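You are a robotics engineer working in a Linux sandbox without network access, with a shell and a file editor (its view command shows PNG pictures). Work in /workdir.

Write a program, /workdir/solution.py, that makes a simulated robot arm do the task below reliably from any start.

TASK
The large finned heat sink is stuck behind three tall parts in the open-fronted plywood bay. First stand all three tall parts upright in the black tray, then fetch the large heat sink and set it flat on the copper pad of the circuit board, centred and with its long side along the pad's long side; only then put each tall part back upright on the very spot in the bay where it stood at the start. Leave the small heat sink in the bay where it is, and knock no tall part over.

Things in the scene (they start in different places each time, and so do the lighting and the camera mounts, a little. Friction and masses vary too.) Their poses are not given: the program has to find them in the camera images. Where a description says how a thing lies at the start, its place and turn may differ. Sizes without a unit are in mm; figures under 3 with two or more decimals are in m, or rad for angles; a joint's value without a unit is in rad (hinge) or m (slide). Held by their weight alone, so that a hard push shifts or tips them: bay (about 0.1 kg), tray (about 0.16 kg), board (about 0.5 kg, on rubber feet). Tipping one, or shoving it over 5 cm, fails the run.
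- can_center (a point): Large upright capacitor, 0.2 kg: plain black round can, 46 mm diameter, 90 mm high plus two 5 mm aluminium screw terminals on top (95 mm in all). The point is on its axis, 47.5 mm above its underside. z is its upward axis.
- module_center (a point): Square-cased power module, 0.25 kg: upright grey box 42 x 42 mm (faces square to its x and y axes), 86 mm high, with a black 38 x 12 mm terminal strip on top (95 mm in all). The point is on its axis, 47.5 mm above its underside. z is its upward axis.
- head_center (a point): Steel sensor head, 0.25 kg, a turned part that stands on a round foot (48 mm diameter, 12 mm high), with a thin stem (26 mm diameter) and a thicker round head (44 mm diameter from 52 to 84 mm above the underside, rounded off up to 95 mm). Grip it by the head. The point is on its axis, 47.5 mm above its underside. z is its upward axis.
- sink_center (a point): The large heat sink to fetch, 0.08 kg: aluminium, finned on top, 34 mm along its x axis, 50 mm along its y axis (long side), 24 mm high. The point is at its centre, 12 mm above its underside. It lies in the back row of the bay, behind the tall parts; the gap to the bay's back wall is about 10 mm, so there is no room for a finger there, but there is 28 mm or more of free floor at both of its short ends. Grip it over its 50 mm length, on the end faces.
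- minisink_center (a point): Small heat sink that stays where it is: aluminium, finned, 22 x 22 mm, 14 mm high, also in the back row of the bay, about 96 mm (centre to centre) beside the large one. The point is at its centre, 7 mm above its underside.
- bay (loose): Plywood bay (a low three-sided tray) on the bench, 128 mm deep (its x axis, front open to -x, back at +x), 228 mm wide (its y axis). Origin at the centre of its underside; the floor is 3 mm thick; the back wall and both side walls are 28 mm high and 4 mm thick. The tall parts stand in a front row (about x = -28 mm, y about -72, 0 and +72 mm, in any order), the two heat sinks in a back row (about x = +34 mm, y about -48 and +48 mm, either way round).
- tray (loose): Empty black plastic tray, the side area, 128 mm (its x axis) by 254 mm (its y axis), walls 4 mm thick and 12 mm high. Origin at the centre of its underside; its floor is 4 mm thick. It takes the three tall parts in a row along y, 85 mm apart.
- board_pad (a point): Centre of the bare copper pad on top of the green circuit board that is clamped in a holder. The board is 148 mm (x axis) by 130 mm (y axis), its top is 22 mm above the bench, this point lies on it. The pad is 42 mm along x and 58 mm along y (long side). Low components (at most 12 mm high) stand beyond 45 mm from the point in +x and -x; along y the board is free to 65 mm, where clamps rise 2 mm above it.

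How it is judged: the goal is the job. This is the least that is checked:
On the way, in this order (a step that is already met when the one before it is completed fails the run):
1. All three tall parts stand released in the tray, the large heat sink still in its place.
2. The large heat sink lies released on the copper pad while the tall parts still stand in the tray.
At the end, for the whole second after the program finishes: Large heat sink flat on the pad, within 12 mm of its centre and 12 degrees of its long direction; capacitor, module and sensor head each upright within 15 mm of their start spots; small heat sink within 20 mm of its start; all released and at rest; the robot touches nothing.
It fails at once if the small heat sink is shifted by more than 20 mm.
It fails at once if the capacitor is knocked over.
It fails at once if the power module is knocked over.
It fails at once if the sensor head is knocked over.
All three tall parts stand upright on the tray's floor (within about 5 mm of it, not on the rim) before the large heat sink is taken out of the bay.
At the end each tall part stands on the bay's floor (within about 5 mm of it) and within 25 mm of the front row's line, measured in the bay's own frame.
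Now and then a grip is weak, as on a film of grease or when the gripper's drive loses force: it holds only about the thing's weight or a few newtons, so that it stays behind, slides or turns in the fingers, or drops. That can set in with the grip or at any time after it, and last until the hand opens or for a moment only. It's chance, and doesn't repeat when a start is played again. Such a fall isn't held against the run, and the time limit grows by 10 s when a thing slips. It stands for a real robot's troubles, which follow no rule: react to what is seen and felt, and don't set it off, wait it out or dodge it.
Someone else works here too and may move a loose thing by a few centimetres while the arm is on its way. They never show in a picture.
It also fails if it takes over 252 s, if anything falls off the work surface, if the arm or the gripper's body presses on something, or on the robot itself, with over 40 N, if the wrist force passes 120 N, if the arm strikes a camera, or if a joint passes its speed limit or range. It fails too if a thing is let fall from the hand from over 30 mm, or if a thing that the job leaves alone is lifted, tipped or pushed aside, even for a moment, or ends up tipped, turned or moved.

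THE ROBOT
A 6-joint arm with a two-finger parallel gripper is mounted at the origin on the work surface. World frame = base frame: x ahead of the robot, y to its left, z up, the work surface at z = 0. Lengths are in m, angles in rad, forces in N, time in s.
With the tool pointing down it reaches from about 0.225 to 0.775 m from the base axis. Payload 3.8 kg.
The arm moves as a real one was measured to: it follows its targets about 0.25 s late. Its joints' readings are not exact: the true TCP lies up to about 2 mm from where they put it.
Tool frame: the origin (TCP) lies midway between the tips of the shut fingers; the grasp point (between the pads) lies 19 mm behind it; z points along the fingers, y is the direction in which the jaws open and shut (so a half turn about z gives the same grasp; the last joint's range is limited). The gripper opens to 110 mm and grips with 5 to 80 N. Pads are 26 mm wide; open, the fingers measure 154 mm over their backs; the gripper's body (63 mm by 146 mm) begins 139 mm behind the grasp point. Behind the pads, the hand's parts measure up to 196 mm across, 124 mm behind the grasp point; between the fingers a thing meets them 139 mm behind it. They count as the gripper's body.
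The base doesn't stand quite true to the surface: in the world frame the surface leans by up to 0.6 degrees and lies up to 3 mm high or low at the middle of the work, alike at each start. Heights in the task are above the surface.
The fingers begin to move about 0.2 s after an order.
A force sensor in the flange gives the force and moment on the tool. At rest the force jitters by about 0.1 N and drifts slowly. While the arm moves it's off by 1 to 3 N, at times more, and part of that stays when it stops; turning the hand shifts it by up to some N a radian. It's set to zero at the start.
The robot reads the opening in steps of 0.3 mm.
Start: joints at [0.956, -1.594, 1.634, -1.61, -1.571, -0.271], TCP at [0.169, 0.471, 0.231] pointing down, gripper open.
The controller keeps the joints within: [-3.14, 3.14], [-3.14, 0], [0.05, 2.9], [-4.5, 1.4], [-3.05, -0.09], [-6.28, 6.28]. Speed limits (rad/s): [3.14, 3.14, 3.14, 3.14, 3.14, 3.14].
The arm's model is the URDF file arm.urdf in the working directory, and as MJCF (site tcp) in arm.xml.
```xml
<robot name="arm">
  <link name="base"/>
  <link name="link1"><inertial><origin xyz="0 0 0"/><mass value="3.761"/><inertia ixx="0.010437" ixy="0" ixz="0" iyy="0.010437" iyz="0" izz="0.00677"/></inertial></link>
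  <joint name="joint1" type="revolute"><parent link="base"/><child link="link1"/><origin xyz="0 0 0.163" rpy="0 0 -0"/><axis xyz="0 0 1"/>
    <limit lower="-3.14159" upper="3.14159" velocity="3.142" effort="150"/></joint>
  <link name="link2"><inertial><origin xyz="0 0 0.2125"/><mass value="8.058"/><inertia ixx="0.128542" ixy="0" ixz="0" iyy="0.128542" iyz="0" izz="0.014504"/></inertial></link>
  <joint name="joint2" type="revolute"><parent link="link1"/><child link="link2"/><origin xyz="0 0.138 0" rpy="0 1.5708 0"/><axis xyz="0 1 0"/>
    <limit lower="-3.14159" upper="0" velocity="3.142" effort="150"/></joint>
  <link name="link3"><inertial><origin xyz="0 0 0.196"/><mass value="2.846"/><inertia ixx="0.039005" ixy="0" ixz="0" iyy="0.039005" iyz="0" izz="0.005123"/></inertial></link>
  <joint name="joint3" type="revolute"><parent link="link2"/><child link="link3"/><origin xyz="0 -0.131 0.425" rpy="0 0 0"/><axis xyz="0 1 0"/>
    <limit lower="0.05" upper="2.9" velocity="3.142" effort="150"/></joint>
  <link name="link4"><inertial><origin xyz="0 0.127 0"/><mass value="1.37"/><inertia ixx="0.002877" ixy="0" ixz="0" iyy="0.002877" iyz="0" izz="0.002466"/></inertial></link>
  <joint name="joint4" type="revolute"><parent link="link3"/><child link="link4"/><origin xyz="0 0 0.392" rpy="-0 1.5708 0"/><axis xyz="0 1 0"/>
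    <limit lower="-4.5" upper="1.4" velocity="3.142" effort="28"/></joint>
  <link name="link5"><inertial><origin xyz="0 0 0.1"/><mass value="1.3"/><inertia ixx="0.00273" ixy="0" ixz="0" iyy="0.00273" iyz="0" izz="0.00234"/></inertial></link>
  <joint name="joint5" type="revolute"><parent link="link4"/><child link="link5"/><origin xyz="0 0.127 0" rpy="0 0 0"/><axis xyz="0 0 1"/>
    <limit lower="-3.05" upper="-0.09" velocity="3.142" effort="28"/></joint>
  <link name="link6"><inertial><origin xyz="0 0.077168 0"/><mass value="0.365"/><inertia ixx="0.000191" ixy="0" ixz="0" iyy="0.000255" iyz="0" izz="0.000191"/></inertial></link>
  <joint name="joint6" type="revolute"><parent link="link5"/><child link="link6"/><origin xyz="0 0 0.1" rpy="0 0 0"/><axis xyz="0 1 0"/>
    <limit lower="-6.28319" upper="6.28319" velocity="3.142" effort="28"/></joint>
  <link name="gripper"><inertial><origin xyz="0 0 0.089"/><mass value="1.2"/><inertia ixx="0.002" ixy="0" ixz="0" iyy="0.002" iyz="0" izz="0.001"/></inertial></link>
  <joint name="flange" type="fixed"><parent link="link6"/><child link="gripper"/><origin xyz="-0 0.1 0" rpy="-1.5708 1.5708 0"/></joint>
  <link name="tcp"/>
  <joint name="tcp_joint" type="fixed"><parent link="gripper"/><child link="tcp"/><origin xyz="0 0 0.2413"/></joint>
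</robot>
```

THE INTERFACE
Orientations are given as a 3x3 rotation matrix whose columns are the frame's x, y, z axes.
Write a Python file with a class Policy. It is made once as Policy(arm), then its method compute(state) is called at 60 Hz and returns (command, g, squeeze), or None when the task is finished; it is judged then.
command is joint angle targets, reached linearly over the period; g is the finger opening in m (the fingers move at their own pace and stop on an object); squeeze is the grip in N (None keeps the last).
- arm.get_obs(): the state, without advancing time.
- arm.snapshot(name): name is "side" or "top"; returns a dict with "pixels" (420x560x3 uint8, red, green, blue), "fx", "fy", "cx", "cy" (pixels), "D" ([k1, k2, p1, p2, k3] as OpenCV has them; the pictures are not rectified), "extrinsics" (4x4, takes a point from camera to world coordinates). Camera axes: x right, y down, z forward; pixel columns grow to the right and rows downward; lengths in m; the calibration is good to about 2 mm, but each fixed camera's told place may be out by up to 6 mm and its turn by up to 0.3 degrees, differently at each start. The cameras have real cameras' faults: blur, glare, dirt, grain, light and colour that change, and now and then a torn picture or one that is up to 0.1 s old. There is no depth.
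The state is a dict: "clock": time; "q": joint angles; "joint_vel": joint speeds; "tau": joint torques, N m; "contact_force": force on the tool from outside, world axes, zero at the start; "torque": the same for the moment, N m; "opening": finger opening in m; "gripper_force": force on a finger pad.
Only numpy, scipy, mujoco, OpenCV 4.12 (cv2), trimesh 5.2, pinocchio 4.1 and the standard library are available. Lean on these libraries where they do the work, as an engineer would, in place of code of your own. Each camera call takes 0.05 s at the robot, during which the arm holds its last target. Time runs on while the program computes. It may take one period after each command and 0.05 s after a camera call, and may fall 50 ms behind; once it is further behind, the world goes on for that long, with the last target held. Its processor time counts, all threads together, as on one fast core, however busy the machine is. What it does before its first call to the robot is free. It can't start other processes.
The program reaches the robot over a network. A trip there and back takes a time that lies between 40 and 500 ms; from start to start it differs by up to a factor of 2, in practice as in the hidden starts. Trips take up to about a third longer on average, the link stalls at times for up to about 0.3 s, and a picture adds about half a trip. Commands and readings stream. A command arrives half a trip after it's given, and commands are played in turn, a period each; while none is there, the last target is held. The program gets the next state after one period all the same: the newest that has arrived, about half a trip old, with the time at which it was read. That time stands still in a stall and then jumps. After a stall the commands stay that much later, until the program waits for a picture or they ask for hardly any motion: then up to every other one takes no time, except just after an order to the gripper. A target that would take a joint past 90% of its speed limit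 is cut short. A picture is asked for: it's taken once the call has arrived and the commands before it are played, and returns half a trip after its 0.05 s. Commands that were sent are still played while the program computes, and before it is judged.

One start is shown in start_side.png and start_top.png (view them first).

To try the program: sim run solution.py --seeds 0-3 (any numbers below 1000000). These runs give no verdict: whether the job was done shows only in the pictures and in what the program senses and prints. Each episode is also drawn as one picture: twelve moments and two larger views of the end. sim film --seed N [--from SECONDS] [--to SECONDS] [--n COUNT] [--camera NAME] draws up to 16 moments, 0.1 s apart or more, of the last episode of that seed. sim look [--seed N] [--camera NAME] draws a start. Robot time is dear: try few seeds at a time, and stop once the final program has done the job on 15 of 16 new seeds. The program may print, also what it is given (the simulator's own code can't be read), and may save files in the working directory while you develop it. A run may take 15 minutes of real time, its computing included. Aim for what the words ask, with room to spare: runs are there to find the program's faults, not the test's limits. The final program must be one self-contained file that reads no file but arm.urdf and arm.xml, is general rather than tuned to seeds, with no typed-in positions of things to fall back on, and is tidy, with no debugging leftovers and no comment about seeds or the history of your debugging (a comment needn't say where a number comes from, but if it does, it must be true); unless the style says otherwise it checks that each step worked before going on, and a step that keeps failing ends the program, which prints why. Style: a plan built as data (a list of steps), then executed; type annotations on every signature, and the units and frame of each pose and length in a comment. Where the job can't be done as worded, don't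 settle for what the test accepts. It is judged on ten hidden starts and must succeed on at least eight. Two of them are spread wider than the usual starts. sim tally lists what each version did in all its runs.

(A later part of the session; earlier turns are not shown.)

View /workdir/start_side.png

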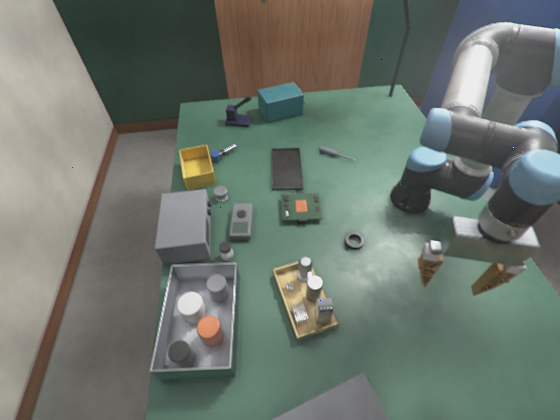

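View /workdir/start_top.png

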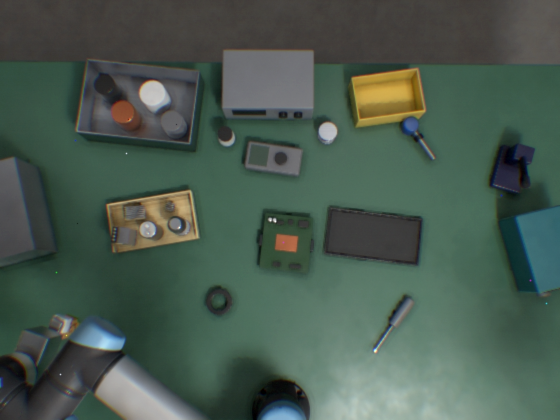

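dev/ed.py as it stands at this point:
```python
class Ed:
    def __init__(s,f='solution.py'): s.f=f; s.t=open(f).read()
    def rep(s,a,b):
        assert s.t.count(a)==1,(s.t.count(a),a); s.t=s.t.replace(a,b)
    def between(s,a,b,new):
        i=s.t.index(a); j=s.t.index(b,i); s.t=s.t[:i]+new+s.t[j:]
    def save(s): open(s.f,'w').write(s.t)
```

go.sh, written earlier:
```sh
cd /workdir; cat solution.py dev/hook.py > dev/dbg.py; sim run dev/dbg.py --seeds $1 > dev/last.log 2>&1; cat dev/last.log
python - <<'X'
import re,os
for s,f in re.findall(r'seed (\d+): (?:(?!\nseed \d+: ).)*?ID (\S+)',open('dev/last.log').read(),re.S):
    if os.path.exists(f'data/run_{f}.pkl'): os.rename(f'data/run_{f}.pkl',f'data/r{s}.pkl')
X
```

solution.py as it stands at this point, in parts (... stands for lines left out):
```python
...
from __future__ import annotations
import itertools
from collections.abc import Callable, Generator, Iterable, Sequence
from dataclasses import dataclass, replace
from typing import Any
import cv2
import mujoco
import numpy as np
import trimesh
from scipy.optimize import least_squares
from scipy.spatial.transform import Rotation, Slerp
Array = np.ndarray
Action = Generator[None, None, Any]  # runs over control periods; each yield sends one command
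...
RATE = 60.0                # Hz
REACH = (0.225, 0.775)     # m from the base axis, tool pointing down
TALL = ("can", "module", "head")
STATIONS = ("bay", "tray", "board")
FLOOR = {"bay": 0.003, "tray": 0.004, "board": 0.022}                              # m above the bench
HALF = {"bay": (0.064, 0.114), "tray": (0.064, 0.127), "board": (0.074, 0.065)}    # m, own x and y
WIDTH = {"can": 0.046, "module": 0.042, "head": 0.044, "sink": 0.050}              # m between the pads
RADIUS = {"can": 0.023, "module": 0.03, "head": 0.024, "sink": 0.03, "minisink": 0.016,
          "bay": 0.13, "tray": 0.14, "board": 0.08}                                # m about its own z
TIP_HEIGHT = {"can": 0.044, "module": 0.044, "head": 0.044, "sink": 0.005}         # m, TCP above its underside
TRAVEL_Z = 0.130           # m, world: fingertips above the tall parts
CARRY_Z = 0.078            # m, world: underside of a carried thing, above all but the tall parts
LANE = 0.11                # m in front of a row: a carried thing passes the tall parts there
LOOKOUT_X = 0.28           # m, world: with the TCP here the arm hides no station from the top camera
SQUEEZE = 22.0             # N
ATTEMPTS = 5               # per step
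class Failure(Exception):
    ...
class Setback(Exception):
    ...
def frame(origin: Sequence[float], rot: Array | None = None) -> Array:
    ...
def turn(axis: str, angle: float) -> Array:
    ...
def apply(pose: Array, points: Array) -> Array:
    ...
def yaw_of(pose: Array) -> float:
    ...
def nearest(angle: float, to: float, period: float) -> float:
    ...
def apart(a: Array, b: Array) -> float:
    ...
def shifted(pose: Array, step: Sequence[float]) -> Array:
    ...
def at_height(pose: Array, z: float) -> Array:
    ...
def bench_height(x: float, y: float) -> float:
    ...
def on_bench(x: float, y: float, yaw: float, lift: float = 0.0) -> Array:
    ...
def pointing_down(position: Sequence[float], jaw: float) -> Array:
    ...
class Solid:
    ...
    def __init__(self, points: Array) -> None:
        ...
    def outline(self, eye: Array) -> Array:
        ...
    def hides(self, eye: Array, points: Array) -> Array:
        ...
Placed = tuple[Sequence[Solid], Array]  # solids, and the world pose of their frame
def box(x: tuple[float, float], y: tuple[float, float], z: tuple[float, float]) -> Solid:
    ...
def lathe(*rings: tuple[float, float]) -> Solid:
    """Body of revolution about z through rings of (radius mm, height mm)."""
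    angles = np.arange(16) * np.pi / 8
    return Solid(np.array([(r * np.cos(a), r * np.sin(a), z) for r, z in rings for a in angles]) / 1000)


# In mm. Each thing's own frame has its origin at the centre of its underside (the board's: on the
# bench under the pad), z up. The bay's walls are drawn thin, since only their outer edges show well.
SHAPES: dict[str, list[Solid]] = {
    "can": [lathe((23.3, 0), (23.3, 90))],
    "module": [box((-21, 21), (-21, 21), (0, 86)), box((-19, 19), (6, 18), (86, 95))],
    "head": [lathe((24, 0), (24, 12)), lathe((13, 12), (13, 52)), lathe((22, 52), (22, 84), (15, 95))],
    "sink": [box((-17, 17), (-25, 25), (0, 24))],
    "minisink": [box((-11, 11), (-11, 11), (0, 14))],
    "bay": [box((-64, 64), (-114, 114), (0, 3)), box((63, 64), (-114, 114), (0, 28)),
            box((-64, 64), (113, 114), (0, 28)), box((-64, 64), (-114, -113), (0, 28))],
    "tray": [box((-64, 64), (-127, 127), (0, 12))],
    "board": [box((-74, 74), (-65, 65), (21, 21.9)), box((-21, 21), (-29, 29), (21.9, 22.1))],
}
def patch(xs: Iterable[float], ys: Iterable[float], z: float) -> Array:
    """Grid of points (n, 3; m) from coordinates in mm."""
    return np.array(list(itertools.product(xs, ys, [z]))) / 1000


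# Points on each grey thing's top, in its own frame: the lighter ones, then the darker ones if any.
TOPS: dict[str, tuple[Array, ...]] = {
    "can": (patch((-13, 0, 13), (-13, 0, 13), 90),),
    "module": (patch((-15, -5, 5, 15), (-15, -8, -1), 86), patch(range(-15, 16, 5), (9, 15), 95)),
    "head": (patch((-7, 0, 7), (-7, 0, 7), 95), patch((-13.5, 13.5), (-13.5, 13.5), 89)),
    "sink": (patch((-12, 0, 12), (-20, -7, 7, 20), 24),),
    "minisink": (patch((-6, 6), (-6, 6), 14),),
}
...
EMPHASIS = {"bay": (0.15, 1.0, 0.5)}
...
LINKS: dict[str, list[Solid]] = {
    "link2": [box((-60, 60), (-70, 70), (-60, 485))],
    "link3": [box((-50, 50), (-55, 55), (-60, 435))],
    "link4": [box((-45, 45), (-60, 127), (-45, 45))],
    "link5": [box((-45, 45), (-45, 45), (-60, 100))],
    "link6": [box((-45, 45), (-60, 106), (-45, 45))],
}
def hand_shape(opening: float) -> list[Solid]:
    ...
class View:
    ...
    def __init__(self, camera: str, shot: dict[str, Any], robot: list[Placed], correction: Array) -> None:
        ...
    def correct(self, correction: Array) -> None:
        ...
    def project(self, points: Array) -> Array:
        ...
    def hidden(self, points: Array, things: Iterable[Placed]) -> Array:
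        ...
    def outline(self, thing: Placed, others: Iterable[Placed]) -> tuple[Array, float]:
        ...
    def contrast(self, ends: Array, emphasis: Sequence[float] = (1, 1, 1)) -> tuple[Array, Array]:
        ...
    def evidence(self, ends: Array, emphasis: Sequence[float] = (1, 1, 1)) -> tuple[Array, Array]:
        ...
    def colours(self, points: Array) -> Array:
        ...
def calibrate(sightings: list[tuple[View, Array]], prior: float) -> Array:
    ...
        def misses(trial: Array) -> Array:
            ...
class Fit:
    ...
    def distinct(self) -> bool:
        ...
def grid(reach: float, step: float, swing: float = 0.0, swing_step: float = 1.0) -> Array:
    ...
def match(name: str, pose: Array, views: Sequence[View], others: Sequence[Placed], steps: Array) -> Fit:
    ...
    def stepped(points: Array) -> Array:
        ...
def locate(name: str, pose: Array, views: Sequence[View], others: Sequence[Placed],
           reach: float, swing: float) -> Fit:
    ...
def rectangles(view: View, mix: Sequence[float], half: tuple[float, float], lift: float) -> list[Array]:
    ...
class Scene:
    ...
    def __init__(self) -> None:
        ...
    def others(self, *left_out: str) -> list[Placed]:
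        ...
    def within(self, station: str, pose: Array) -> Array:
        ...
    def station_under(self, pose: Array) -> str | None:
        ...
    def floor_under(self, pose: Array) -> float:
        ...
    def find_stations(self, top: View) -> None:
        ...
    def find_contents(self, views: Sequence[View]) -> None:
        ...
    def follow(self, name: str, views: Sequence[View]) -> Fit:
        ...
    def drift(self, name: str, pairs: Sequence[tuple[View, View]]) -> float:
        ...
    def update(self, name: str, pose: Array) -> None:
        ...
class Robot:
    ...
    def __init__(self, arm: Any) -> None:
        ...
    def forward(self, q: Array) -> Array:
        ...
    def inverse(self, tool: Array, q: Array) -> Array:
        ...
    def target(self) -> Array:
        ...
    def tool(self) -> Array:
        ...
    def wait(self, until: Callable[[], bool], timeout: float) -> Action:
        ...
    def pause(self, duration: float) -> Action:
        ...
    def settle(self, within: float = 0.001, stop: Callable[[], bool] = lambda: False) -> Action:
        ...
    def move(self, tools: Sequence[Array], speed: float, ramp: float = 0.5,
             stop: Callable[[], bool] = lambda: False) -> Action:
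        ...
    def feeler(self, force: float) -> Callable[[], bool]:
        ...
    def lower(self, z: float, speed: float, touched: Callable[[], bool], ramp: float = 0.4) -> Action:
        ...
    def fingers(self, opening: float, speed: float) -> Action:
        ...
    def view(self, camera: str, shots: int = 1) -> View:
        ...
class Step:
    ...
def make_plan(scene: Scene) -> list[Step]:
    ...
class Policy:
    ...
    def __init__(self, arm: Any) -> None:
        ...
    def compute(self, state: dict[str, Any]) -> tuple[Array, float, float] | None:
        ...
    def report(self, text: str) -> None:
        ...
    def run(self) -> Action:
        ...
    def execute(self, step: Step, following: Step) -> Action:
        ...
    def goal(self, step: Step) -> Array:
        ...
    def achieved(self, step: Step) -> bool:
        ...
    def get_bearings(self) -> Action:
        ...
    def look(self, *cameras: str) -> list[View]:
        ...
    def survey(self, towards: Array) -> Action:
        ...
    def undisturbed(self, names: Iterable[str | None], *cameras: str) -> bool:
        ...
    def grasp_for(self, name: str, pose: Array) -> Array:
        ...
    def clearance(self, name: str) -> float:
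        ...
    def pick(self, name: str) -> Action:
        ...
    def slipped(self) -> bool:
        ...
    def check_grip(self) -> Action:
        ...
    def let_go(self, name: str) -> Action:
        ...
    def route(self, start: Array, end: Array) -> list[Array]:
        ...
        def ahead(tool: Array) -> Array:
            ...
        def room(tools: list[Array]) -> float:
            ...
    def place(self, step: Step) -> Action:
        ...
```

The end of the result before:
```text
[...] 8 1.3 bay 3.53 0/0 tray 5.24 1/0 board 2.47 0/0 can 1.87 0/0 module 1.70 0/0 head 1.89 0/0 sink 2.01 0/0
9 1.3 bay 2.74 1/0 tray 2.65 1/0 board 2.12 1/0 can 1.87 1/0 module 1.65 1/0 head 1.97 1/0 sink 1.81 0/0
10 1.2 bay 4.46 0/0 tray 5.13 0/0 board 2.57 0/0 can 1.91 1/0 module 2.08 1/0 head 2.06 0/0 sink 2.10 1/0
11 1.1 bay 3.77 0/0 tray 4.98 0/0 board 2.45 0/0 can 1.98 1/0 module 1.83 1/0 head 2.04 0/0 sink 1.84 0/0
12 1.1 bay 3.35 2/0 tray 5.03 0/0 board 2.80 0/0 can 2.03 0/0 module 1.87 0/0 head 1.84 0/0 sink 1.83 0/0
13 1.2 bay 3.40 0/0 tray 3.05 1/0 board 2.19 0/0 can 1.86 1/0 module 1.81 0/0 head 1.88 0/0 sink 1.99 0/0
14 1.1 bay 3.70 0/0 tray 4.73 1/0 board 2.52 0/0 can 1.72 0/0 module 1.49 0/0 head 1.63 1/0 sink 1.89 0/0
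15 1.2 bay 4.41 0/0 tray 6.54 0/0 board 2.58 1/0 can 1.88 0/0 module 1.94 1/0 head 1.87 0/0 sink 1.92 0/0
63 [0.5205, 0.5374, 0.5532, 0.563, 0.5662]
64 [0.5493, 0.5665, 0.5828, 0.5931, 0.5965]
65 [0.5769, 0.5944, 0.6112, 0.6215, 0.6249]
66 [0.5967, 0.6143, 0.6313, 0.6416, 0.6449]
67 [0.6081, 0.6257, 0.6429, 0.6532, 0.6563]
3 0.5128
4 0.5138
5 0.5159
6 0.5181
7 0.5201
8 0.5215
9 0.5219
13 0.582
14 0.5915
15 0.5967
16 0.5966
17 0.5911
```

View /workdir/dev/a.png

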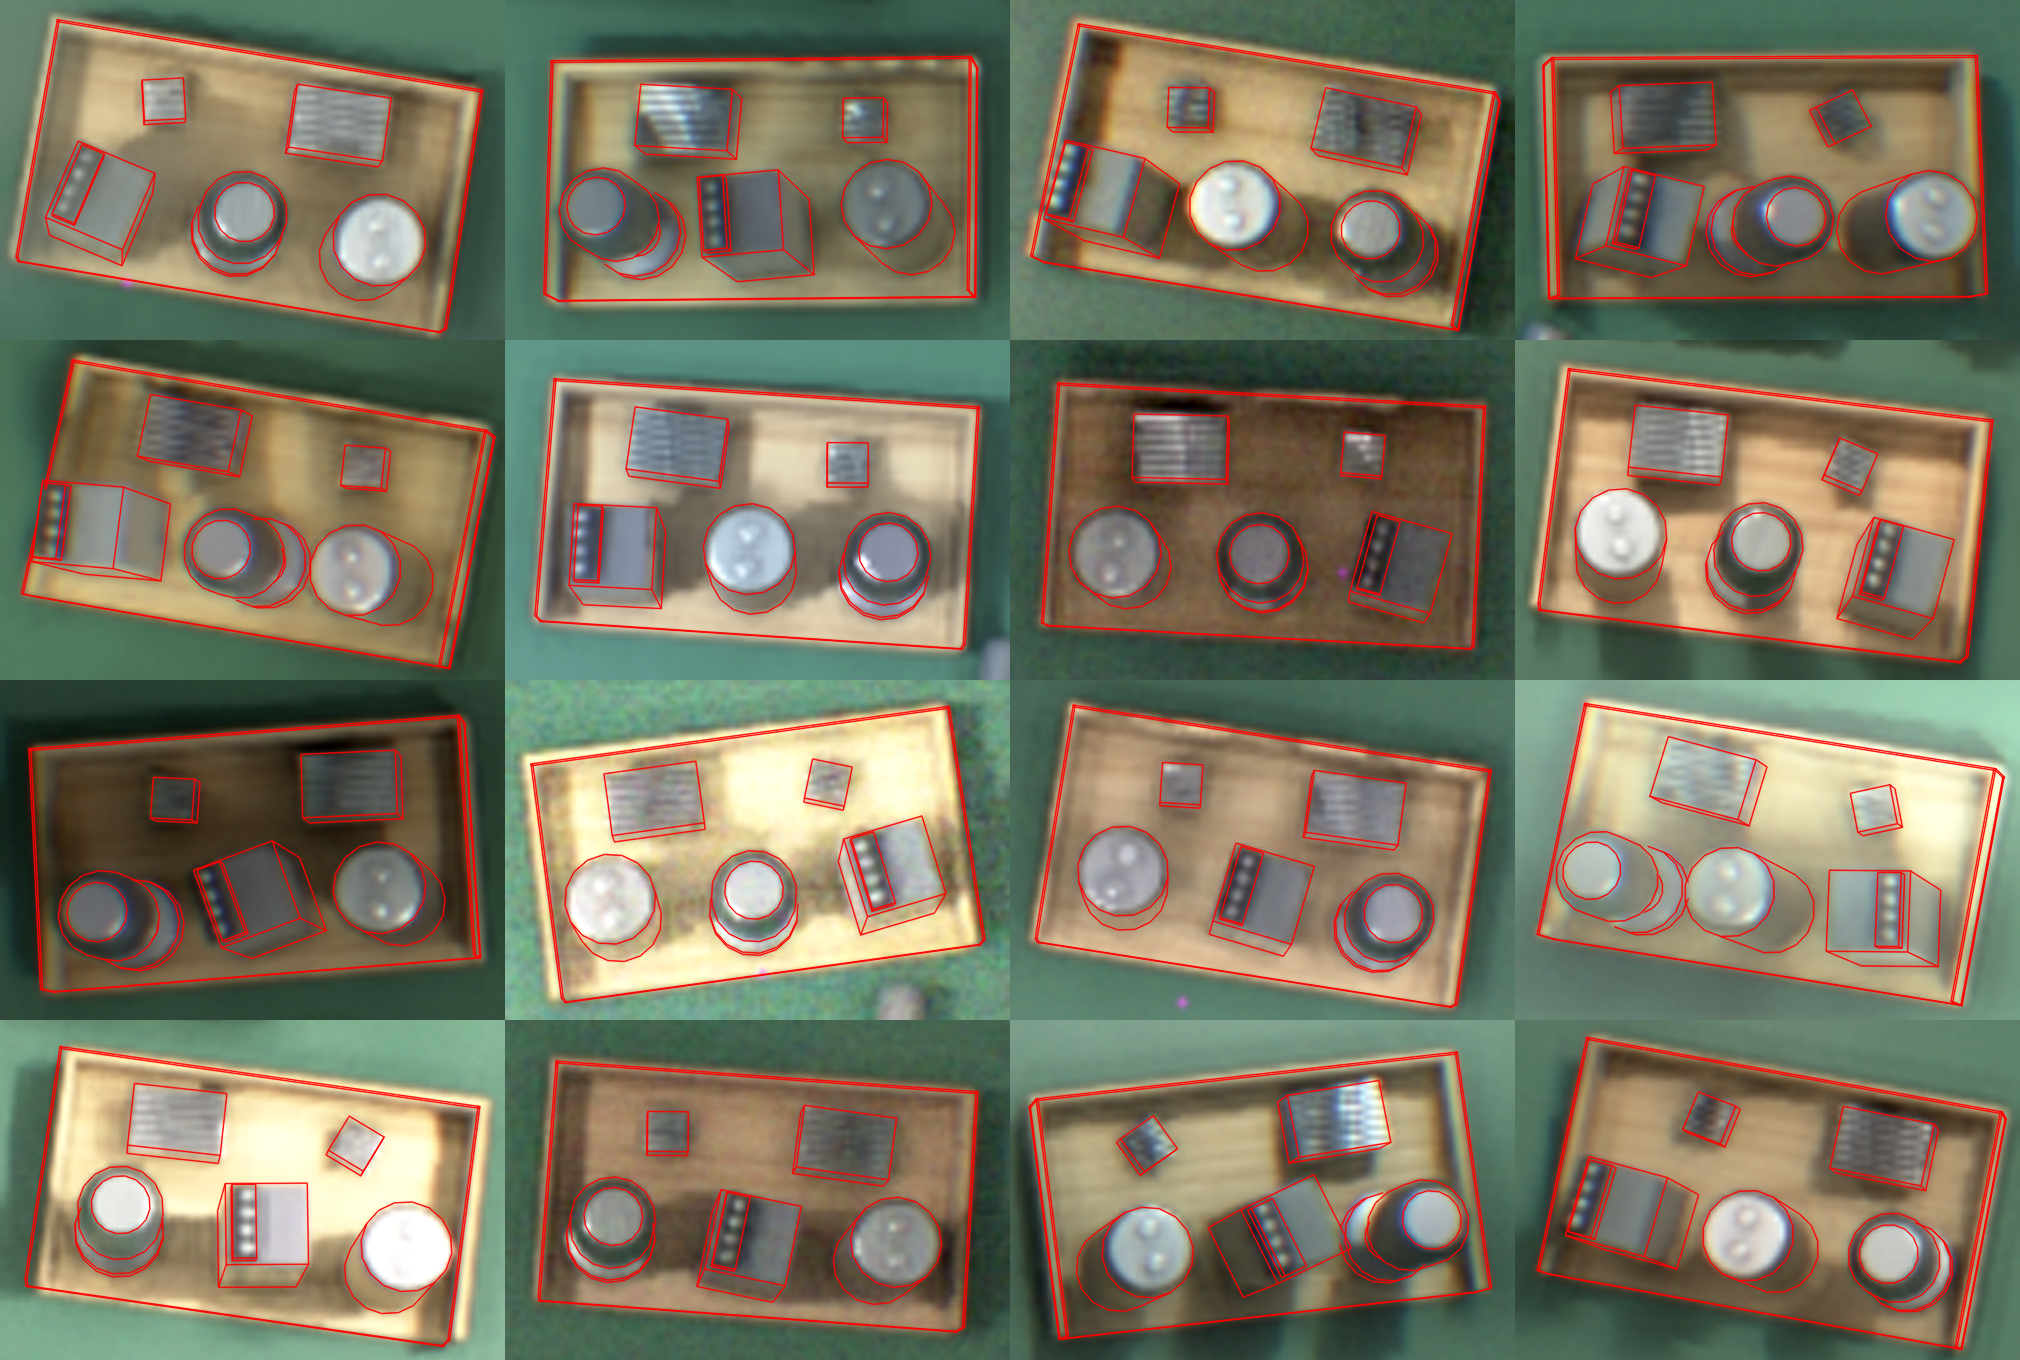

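```bash
cd /workdir; python - <<'E'
import sys; sys.path.insert(0,'dev')
from ed import Ed
e=Ed(); rep,between=e.rep,e.between
between('    "bay": [box((-64, 64), (-114','    "tray": [box','''    "bay": [box((-67, 67), (-117, 117), (0, 3)), box((66, 67), (-117, 117), (0, 28)),
            box((-67, 67), (116, 117), (0, 28)), box((-67, 67), (-117, -116), (0, 28))],
''')
rep("z up. The bay's walls are drawn thin, since only their outer edges show well.","z up. The bay is drawn as the pictures show it: only its walls' outer\n# edges count, and its bright wood looks 3 mm larger all round than it is.")
rep('(6, 18), (86','(8, 20), (86'); rep('(9, 15), 95)','(10, 17), 95)')
e.save()
E
time bash dev/go.sh 2-3
```

```text
seed 2: stopped at 15.52 s: the program stopped with an error, or used up its computing time (15.52 s, 1.13 s of it while the program computed)
  peaks (forces smoothed over 0.04 s; joint_speed as a share of its limit): {'wrist_N': 1.56, 'joint_speed': 0.56}; upsets: ['tray was moved 19 mm at 9.1 s']
  printed:
    Traceback (most recent call last):
      File "/workdir/dev/dbg.py", line 921, in compute
        try: r=super().compute(st)
               ~~~~~~~~~~~~~~~^^^^
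      File "/workdir/dev/dbg.py", line 658, in compute
        next(self.job)
        ~~~~^^^^^^^^^^
      File "/workdir/dev/dbg.py", line 673, in run
        yield from self.survey(self.scene.poses[plan[0].thing])
      File "/workdir/dev/dbg.py", line 748, in survey
        fit = scene.follow(name, views)
      File "/workdir/dev/dbg.py", line 912, in follow
        s.msgs.append('%.1f %s %s sc %.2f us %.2f r %.2f seen %.2f d %s cpu %.2f'%(s.robot.state['clock'],name,[v.camera for v in views],r.score,r.usual,r.score/max(r.usual,1e-3),r.seen,((r.pose-s.scene.poses[name])[:2,3]*1e3).round(1),_tm.process_time()-t)); return r
                                                                                                                                                                                   ^^^^^^
    AttributeError: 'Fit' object has no attribute 'seen'
    ID 1799221916_16183
seed 3: stopped at 12.93 s: the program stopped with an error, or used up its computing time (12.93 s, 0.85 s of it while the program computed)
  peaks (forces smoothed over 0.04 s; joint_speed as a share of its limit): {'wrist_N': 1.5, 'joint_speed': 0.56}; upsets: ['tray was moved 25 mm at 4.9 s']
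  printed:
    Traceback (most recent call last):
      File "/workdir/dev/dbg.py", line 921, in compute
        try: r=super().compute(st)
               ~~~~~~~~~~~~~~~^^^^
      File "/workdir/dev/dbg.py", line 658, in compute
        next(self.job)
        ~~~~^^^^^^^^^^
      File "/workdir/dev/dbg.py", line 673, in run
        yield from self.survey(self.scene.poses[plan[0].thing])
      File "/workdir/dev/dbg.py", line 748, in survey
        fit = scene.follow(name, views)
      File "/workdir/dev/dbg.py", line 912, in follow
        s.msgs.append('%.1f %s %s sc %.2f us %.2f r %.2f seen %.2f d %s cpu %.2f'%(s.robot.state['clock'],name,[v.camera for v in views],r.score,r.usual,r.score/max(r.usual,1e-3),r.seen,((r.pose-s.scene.poses[name])[:2,3]*1e3).round(1),_tm.process_time()-t)); return r
                                                                                                                                                                                   ^^^^^^
    AttributeError: 'Fit' object has no attribute 'seen'
    ID 1799221916_16182
seed 2 drawn, picture: /workdir/pics/film_28_2.png
seed 3 drawn, picture: /workdir/pics/film_28_3.png
2 run

real	0m19.345s
user	0m0.070s
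sys	0m0.008s
```

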